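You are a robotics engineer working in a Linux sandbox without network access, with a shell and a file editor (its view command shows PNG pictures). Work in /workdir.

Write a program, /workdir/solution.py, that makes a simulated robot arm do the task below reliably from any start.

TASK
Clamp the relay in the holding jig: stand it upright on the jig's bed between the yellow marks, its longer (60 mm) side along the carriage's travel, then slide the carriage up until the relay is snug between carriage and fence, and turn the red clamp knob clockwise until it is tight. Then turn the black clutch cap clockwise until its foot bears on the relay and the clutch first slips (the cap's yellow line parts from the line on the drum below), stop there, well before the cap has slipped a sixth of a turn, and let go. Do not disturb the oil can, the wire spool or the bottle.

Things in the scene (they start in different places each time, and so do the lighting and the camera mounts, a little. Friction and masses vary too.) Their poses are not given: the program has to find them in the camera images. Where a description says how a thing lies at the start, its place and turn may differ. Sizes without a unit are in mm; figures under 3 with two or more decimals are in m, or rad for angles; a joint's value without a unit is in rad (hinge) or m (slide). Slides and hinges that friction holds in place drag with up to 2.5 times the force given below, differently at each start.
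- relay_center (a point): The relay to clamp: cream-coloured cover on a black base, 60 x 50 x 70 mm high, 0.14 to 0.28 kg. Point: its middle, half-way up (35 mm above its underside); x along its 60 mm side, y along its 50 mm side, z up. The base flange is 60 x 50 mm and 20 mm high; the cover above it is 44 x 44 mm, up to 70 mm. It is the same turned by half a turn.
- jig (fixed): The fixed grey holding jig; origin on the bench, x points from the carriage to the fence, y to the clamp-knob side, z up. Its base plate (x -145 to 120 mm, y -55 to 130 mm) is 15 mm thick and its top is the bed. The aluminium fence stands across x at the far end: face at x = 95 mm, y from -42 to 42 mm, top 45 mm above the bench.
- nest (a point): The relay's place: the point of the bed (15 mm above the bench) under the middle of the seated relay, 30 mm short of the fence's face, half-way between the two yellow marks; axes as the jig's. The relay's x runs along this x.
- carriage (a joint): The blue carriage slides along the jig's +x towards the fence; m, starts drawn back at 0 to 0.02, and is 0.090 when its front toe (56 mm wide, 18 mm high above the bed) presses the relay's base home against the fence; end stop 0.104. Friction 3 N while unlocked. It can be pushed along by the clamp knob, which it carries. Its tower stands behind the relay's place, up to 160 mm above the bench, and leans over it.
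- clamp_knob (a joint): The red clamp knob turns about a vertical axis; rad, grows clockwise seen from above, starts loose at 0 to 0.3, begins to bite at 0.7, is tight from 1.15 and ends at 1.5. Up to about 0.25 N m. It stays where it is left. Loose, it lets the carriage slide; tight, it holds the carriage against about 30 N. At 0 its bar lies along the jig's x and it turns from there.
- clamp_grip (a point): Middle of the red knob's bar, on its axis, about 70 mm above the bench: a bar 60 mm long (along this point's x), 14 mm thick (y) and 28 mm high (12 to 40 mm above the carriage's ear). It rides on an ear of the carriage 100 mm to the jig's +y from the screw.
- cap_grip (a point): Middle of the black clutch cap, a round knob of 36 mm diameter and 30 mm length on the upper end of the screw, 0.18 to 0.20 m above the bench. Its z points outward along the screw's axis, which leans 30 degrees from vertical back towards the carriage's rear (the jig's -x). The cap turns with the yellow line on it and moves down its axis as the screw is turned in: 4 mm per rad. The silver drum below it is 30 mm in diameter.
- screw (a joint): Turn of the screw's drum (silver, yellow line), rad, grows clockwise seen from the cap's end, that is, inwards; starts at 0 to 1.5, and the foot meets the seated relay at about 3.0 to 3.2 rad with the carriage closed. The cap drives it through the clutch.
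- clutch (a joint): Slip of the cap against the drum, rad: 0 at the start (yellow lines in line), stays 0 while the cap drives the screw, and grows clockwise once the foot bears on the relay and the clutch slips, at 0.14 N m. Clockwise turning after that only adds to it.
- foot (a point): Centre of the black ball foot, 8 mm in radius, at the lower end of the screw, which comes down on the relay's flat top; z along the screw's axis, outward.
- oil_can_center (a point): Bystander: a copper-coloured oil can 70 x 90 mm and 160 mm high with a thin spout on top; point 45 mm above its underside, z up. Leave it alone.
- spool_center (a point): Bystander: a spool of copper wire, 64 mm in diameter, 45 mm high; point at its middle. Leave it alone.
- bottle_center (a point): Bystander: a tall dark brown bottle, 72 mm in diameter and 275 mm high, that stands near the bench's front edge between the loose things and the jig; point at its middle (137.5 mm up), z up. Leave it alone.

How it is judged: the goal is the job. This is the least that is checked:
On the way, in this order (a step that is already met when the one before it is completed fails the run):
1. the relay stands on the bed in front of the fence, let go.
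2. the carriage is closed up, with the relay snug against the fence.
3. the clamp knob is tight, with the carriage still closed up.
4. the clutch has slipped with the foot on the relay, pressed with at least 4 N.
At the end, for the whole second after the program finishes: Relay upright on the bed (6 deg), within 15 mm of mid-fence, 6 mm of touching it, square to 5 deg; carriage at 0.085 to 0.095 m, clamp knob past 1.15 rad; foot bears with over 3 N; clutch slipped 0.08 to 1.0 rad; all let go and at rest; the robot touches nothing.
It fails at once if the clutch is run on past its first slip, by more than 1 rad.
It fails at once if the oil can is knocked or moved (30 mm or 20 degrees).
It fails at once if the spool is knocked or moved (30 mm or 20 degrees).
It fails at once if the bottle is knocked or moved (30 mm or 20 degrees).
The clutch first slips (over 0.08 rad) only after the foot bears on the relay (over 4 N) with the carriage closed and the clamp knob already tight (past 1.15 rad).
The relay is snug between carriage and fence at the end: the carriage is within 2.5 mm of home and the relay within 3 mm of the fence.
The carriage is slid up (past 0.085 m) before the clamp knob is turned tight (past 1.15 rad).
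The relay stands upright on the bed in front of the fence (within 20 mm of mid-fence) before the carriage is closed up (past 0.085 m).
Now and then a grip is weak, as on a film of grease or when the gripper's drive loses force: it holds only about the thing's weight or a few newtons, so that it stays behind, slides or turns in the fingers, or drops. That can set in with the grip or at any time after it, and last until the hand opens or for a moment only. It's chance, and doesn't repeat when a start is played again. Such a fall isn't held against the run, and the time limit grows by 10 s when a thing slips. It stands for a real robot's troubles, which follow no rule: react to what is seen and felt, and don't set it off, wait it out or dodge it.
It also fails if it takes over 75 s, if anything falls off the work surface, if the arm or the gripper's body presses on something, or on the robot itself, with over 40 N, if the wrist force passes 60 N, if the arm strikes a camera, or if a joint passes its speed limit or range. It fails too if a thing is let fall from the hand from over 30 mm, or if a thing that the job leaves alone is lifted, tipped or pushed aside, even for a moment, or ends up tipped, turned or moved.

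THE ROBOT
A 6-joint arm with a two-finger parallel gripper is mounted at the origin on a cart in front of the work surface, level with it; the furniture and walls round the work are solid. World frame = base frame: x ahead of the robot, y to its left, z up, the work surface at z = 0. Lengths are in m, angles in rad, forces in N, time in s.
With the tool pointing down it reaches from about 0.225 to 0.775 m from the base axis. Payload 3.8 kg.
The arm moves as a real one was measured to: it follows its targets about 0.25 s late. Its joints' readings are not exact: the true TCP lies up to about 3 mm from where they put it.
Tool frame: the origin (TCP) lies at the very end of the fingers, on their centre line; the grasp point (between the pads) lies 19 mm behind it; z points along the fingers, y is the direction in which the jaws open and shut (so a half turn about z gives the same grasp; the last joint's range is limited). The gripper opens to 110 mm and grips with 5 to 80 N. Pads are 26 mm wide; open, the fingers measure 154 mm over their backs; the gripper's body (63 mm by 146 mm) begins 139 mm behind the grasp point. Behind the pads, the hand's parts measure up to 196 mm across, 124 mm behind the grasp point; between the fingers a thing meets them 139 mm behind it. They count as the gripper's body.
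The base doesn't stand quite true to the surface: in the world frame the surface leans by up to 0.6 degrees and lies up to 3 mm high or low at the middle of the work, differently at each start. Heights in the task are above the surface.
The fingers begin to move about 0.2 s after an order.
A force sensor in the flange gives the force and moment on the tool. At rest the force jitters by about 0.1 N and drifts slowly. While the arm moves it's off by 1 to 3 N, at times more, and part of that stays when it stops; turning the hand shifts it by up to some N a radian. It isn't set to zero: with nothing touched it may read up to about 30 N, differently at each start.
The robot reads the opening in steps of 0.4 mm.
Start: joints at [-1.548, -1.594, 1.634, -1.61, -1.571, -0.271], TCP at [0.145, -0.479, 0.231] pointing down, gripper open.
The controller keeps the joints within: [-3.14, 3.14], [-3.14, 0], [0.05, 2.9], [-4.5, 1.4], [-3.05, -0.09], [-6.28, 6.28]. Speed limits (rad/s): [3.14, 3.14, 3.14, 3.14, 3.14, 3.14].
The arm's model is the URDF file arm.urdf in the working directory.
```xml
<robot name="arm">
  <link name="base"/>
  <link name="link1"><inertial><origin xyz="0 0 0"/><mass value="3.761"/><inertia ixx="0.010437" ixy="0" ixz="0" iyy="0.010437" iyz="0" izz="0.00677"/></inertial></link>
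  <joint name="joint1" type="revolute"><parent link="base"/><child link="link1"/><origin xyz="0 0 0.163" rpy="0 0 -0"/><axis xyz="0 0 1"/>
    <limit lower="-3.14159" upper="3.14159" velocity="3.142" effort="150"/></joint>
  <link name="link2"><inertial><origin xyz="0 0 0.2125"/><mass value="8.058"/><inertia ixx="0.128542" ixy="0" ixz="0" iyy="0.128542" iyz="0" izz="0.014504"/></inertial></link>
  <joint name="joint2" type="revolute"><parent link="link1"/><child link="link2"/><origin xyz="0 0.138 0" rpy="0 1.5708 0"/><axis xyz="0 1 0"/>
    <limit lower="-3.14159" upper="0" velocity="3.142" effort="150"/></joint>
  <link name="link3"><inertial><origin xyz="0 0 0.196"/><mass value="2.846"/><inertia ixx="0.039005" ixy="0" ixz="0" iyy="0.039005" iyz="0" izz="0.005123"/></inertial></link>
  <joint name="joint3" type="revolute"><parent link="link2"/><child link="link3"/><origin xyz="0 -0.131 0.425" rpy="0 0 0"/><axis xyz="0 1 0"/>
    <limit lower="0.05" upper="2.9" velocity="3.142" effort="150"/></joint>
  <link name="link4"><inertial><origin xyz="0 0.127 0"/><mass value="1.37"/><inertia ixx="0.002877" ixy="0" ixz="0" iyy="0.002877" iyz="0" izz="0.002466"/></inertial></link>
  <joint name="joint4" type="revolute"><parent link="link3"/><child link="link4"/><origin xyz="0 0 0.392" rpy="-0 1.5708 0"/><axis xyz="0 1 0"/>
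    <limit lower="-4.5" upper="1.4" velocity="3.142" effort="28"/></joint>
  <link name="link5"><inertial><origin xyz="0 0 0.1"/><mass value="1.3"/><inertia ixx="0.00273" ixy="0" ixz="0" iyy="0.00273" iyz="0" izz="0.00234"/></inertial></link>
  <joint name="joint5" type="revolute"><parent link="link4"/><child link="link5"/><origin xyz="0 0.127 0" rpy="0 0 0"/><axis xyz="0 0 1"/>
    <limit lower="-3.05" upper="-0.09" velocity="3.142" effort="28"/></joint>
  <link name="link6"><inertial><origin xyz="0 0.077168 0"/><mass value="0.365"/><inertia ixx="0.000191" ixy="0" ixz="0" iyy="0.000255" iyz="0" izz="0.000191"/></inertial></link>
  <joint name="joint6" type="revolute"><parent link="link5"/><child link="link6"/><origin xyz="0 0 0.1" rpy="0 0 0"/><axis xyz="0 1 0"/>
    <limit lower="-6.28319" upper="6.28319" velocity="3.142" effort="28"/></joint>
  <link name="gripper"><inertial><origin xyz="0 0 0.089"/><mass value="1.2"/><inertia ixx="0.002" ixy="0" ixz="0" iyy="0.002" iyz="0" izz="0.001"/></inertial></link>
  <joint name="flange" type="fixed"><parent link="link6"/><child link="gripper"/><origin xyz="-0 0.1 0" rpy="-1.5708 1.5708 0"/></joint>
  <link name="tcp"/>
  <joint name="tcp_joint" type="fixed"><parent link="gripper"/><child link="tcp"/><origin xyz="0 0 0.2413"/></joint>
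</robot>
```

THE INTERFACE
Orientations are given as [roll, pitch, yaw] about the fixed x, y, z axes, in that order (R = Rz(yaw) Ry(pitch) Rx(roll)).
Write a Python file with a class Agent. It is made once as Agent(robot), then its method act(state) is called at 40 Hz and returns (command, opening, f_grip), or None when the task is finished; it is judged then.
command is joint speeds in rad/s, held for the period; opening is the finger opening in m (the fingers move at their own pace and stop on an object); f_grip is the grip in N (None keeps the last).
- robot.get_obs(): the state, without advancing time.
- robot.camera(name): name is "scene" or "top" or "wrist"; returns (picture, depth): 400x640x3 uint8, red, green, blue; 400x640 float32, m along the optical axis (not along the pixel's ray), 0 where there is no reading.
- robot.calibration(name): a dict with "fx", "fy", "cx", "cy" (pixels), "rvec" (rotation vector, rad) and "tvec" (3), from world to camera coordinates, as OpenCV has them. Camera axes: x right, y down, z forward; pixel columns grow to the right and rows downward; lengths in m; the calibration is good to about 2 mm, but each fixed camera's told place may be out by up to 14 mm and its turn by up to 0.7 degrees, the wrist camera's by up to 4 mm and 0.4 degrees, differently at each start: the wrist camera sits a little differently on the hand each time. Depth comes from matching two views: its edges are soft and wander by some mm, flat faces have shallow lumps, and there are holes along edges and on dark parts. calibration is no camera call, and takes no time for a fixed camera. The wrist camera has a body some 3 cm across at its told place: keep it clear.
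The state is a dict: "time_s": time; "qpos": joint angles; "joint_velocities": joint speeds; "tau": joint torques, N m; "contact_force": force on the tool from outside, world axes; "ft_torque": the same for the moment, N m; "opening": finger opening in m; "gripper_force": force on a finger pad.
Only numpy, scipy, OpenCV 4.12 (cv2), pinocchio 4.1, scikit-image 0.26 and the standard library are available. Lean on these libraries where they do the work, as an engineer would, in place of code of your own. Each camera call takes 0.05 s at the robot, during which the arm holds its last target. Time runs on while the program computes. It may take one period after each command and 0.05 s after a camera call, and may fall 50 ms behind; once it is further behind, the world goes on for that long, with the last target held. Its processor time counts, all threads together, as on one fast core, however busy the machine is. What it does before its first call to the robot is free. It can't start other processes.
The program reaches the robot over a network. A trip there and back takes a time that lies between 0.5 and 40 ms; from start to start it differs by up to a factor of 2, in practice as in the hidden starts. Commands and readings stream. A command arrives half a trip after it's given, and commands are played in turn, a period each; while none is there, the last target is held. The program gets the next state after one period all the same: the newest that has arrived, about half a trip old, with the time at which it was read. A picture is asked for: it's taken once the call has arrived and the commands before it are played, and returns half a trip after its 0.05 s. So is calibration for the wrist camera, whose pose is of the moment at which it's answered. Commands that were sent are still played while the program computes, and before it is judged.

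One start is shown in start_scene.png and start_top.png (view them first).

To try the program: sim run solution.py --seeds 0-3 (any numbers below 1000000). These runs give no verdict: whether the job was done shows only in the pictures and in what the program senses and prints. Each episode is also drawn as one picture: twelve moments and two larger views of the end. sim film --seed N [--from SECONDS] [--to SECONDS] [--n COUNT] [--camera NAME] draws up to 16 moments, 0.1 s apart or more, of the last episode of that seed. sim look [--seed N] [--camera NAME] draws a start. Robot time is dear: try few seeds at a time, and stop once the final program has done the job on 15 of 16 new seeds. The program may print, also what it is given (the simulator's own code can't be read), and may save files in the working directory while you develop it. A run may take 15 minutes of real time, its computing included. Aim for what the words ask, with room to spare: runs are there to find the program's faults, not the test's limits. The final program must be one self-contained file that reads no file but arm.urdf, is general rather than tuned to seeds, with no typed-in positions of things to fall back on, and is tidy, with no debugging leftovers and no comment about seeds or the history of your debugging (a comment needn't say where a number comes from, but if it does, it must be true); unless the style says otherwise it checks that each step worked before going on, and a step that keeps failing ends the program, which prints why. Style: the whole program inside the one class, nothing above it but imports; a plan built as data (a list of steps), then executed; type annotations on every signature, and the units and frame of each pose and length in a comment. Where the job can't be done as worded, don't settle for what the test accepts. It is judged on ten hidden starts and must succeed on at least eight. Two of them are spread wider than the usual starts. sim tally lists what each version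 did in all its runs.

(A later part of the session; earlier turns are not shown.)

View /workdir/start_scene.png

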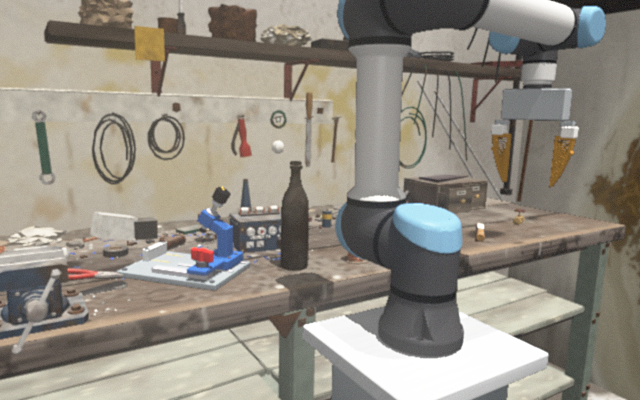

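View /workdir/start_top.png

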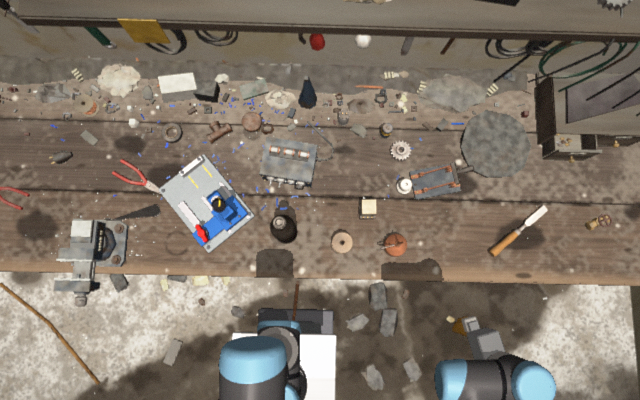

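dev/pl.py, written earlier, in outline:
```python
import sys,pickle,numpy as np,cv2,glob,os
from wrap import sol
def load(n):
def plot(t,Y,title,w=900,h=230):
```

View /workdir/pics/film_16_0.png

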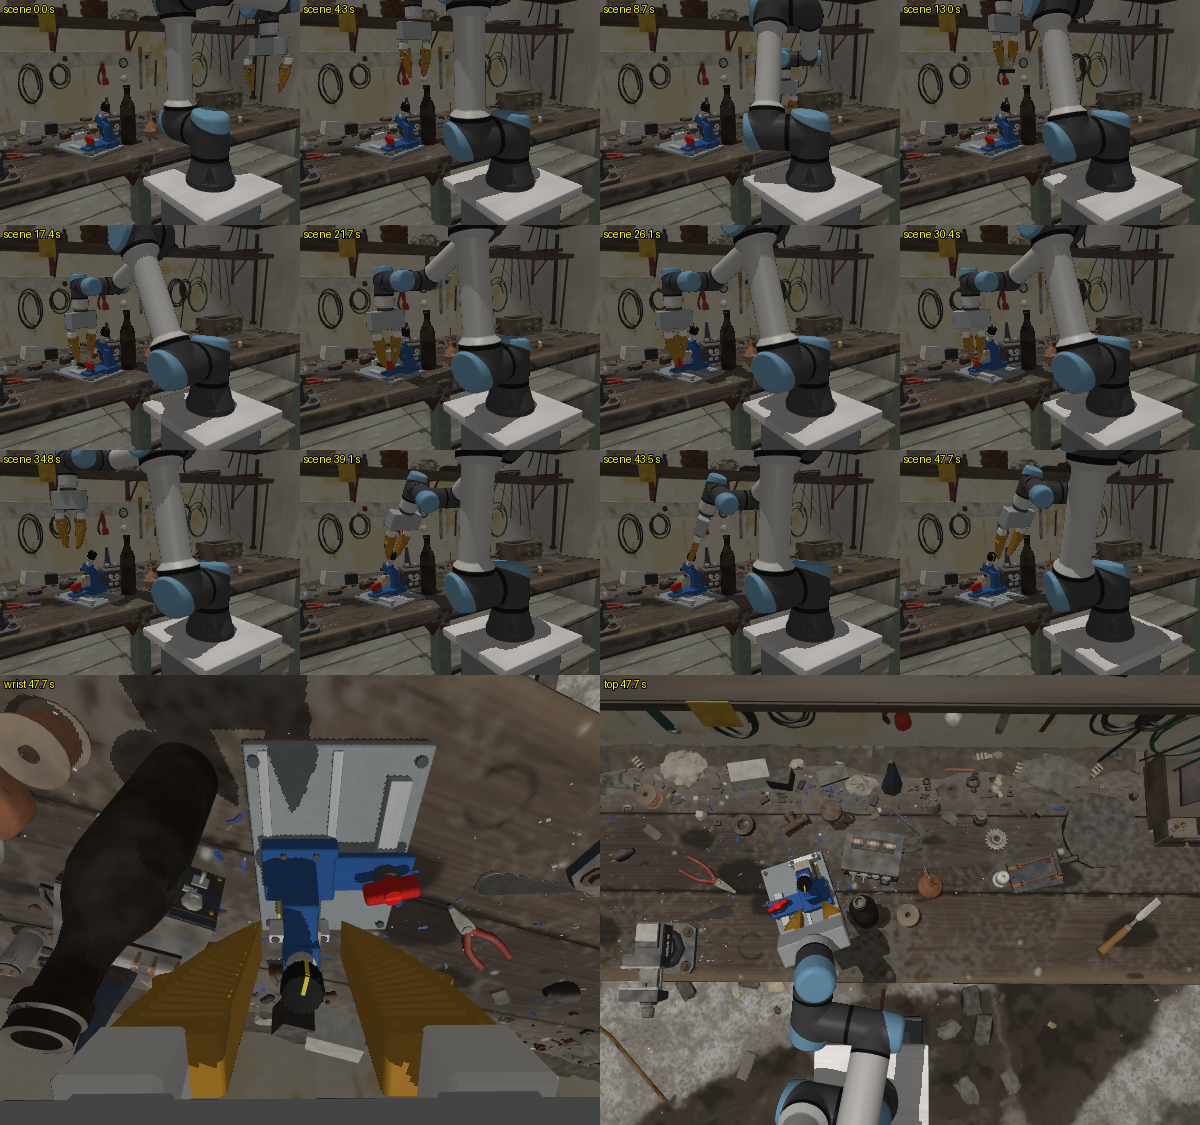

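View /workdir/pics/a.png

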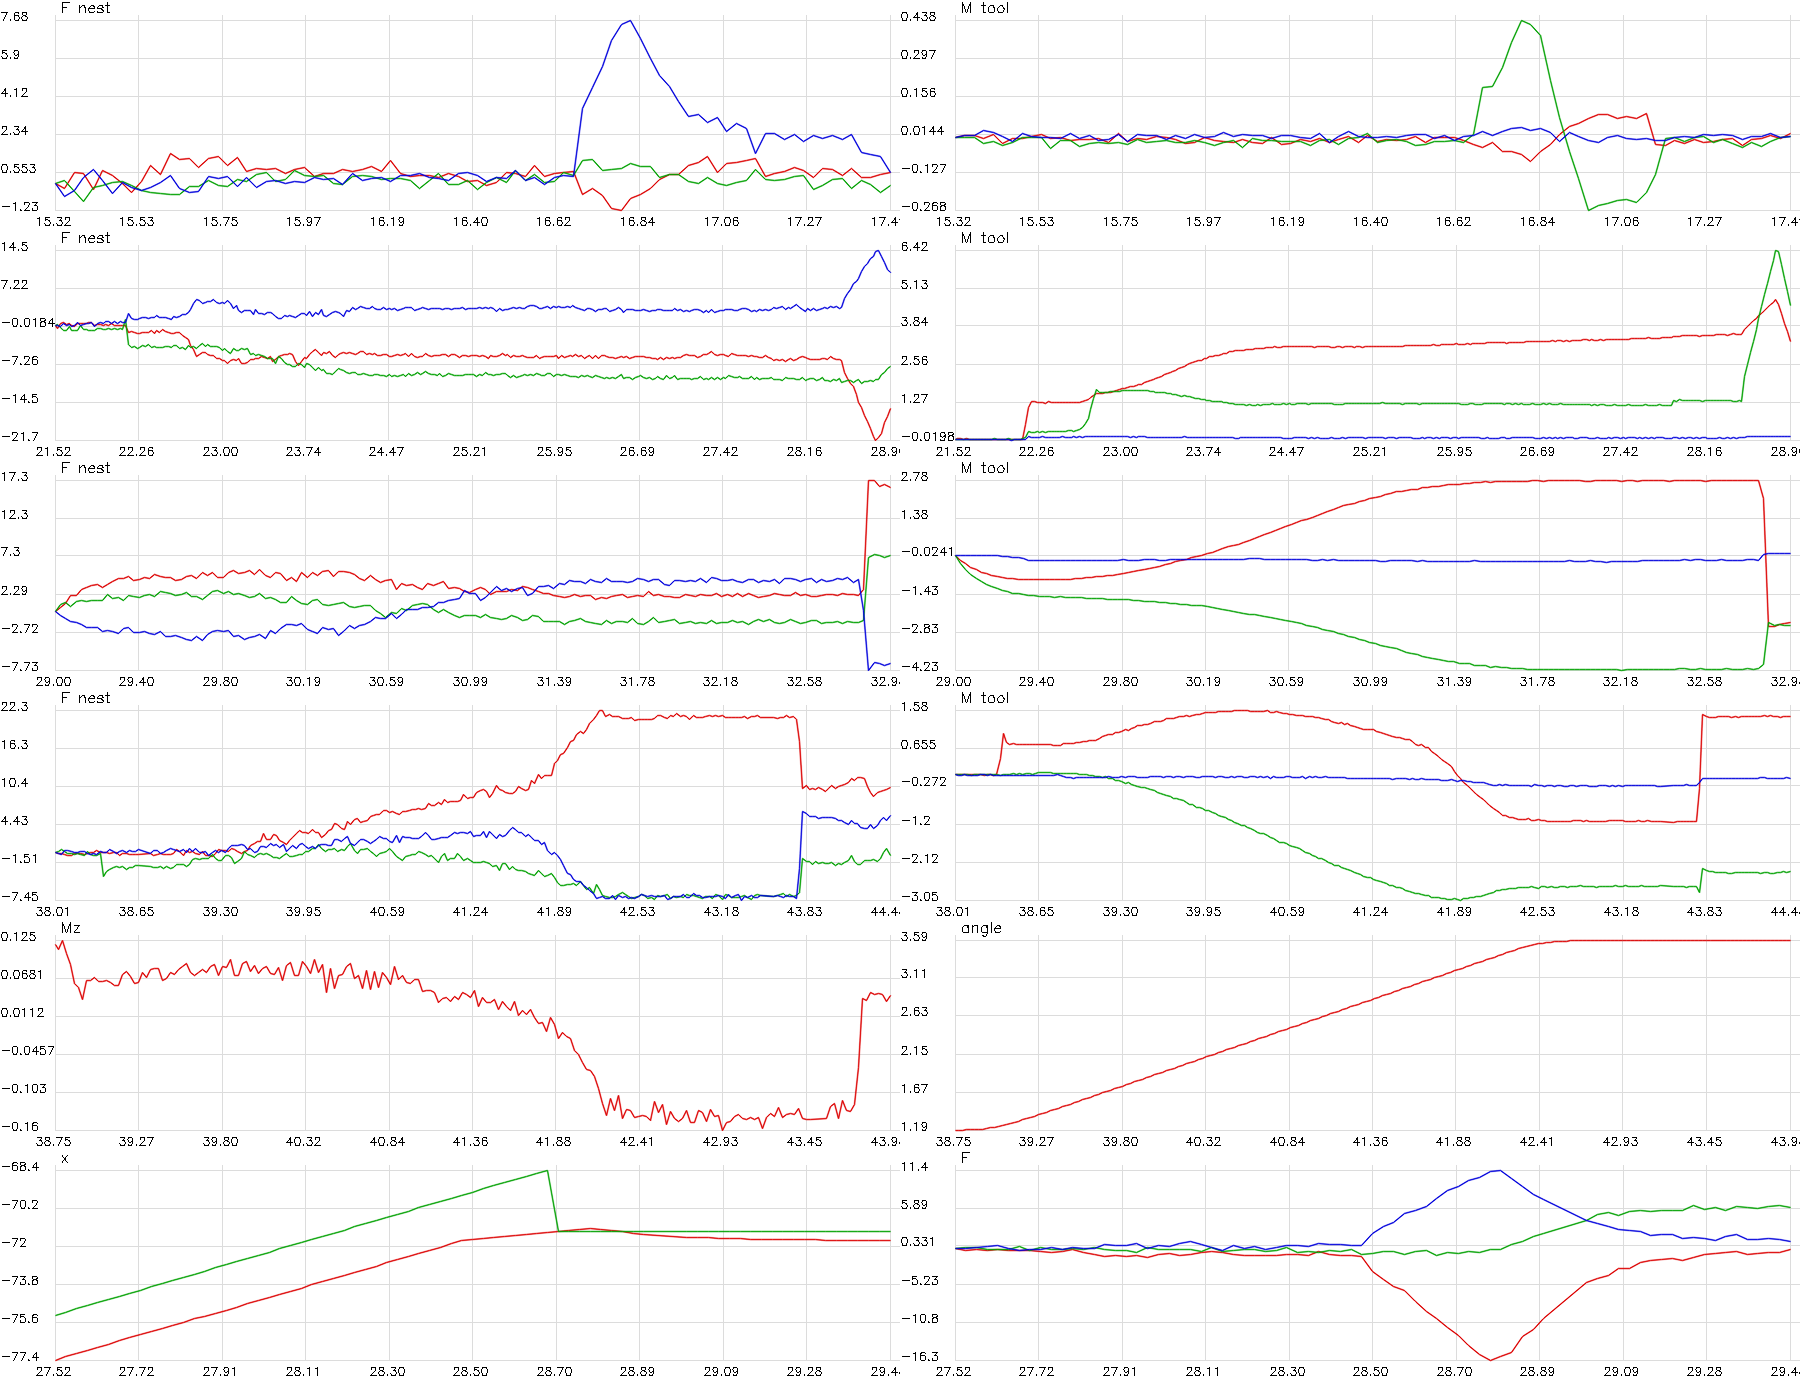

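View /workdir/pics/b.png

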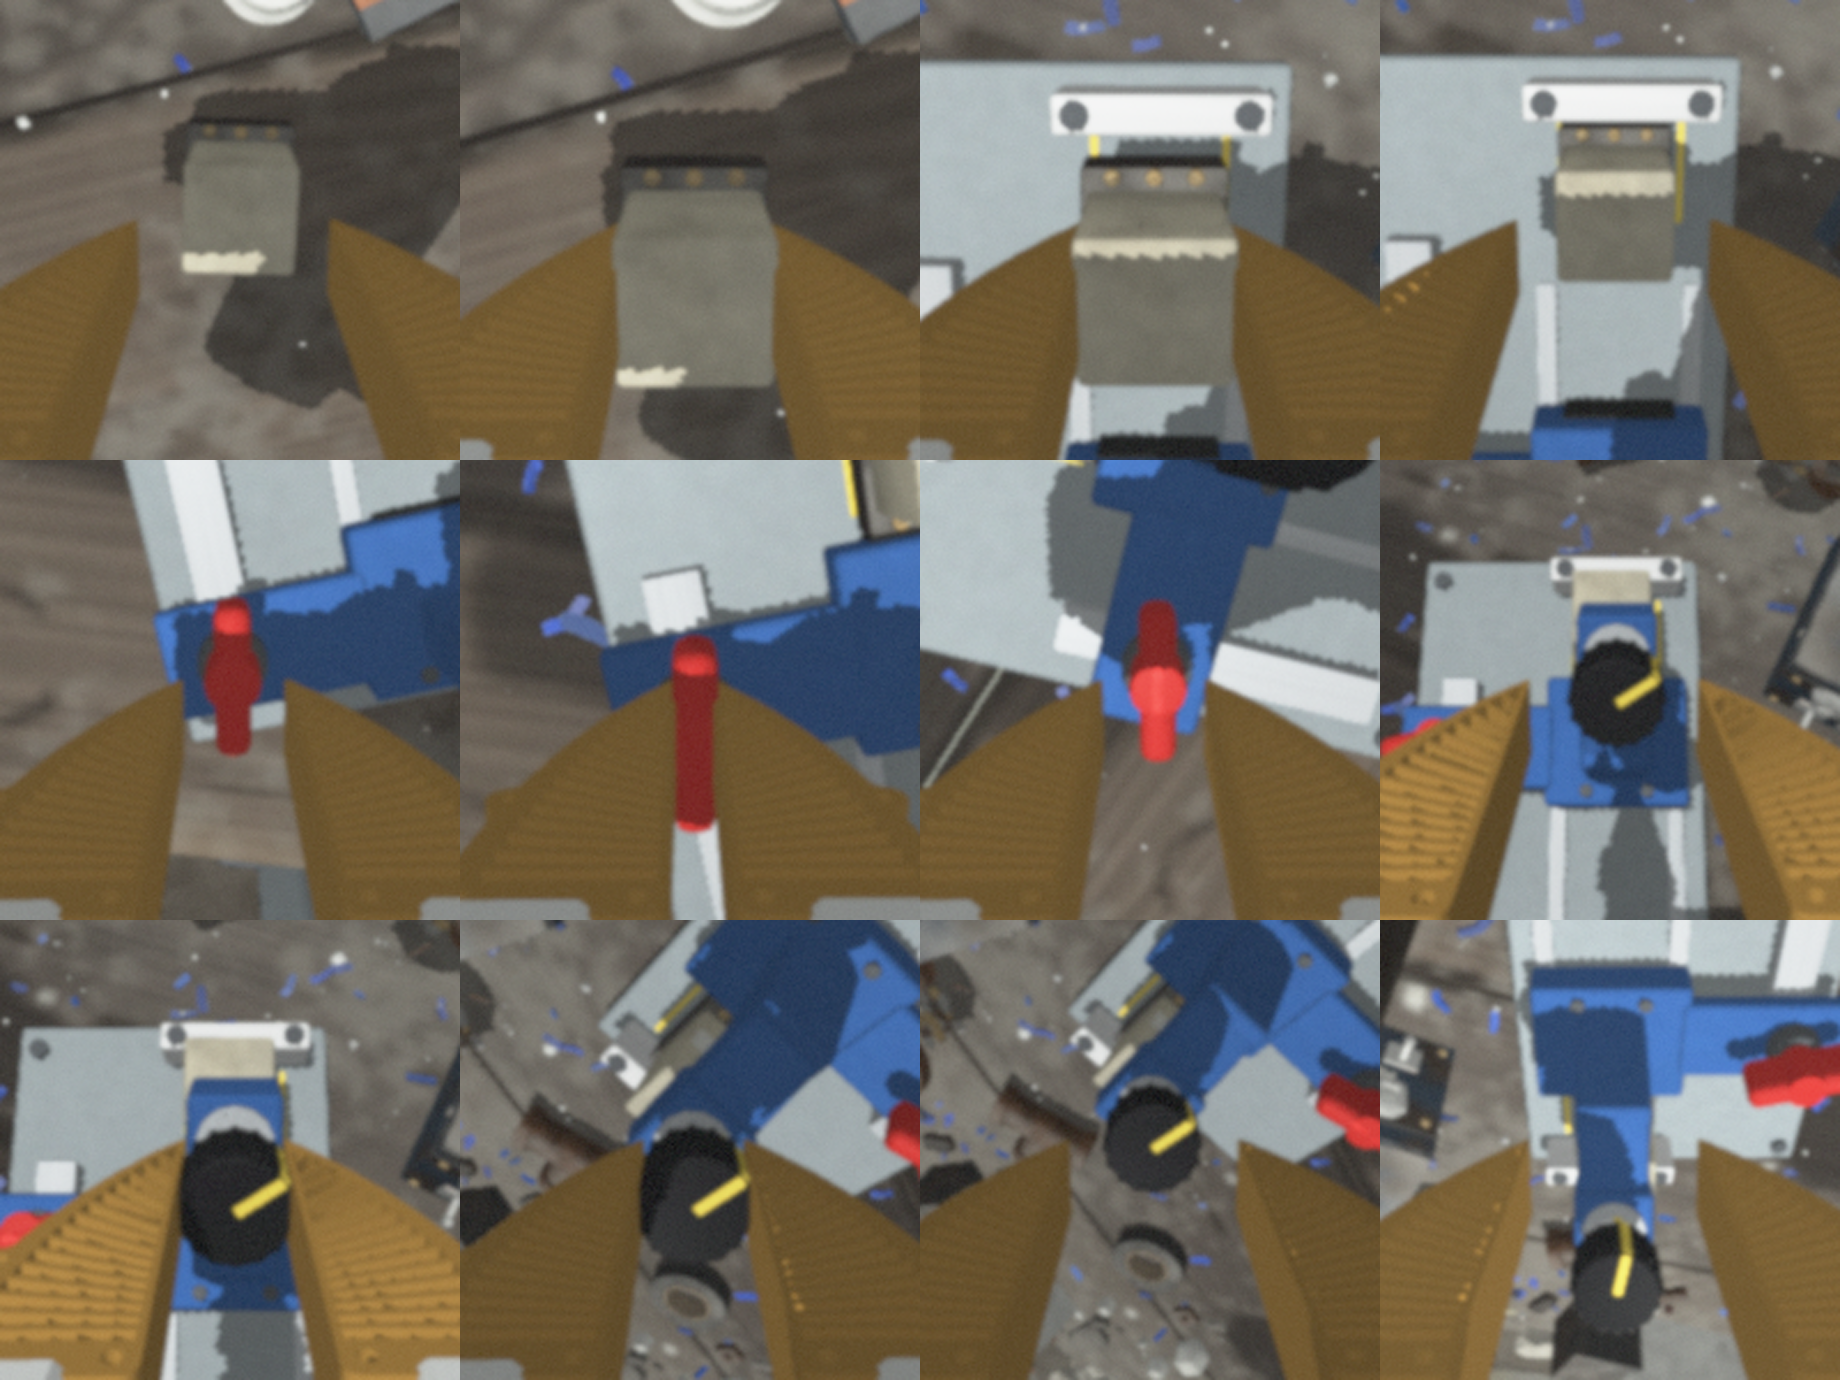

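```bash
cd /workdir; cat > dev/p2.py <<'E'
from pl import *
class Fake:
    def __init__(s,D): s.D=D
    def camera(s,n): return s.im,s.dp
    def calibration(s,n): return s.D['cal'][n]
def use(D,i):
    tag,n,im,dp,st,mount,nest=D['shots'][i];F=Fake(D);F.im,F.dp=im,dp;A.robot=F;A.state=st;A.mount=mount;A.nest=nest;A.lenses={};return n
def ortho(view,frame,box,res=.0005):
    x0,x1,y0,y1=box;X,Y=np.meshgrid(np.arange(x0,x1,res),np.arange(y1,y0,-res));P=np.dstack([X,Y,X*0])@frame[:3,:3].T+frame[:3,3]
    c=A.robot.calibration('wrist');Q=A.into(A.tool()@A.mount,P)
    return cv2.remap(view.rgb[...,::-1],(Q[...,0]/Q[...,2]*c['fx']+c['cx']).astype('f4'),(Q[...,1]/Q[...,2]*c['fy']+c['cy']).astype('f4'),cv2.INTER_CUBIC)
if __name__=='__main__':
    D=load(sys.argv[1]);I=[]
    for i in (2,7,8):
        use(D,i);v=A.look();o=ortho(v,D['nest'],(-.23,.07,-.07,.15))
        for y in(-.055,-.028,.028,.1,.13):cv2.line(o,(0,int((.15-y)/.0005)),(600,int((.15-y)/.0005)),(0,0,255))
        for x in(.03,.055,-.21):cv2.line(o,(int((x+.23)/.0005),0),(int((x+.23)/.0005),600),(0,0,255))
        I.append(o)
    for i in(-1,-2,-3): I.append(cv2.resize(D['shots'][i][2][(230,190,200)[-i-1]:,280:360,::-1][:70],I[0].shape[1::-1],interpolation=cv2.INTER_CUBIC))
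    grid(I,3)
E
python dev/p2.py r1377
```

View /workdir/pics/a.png

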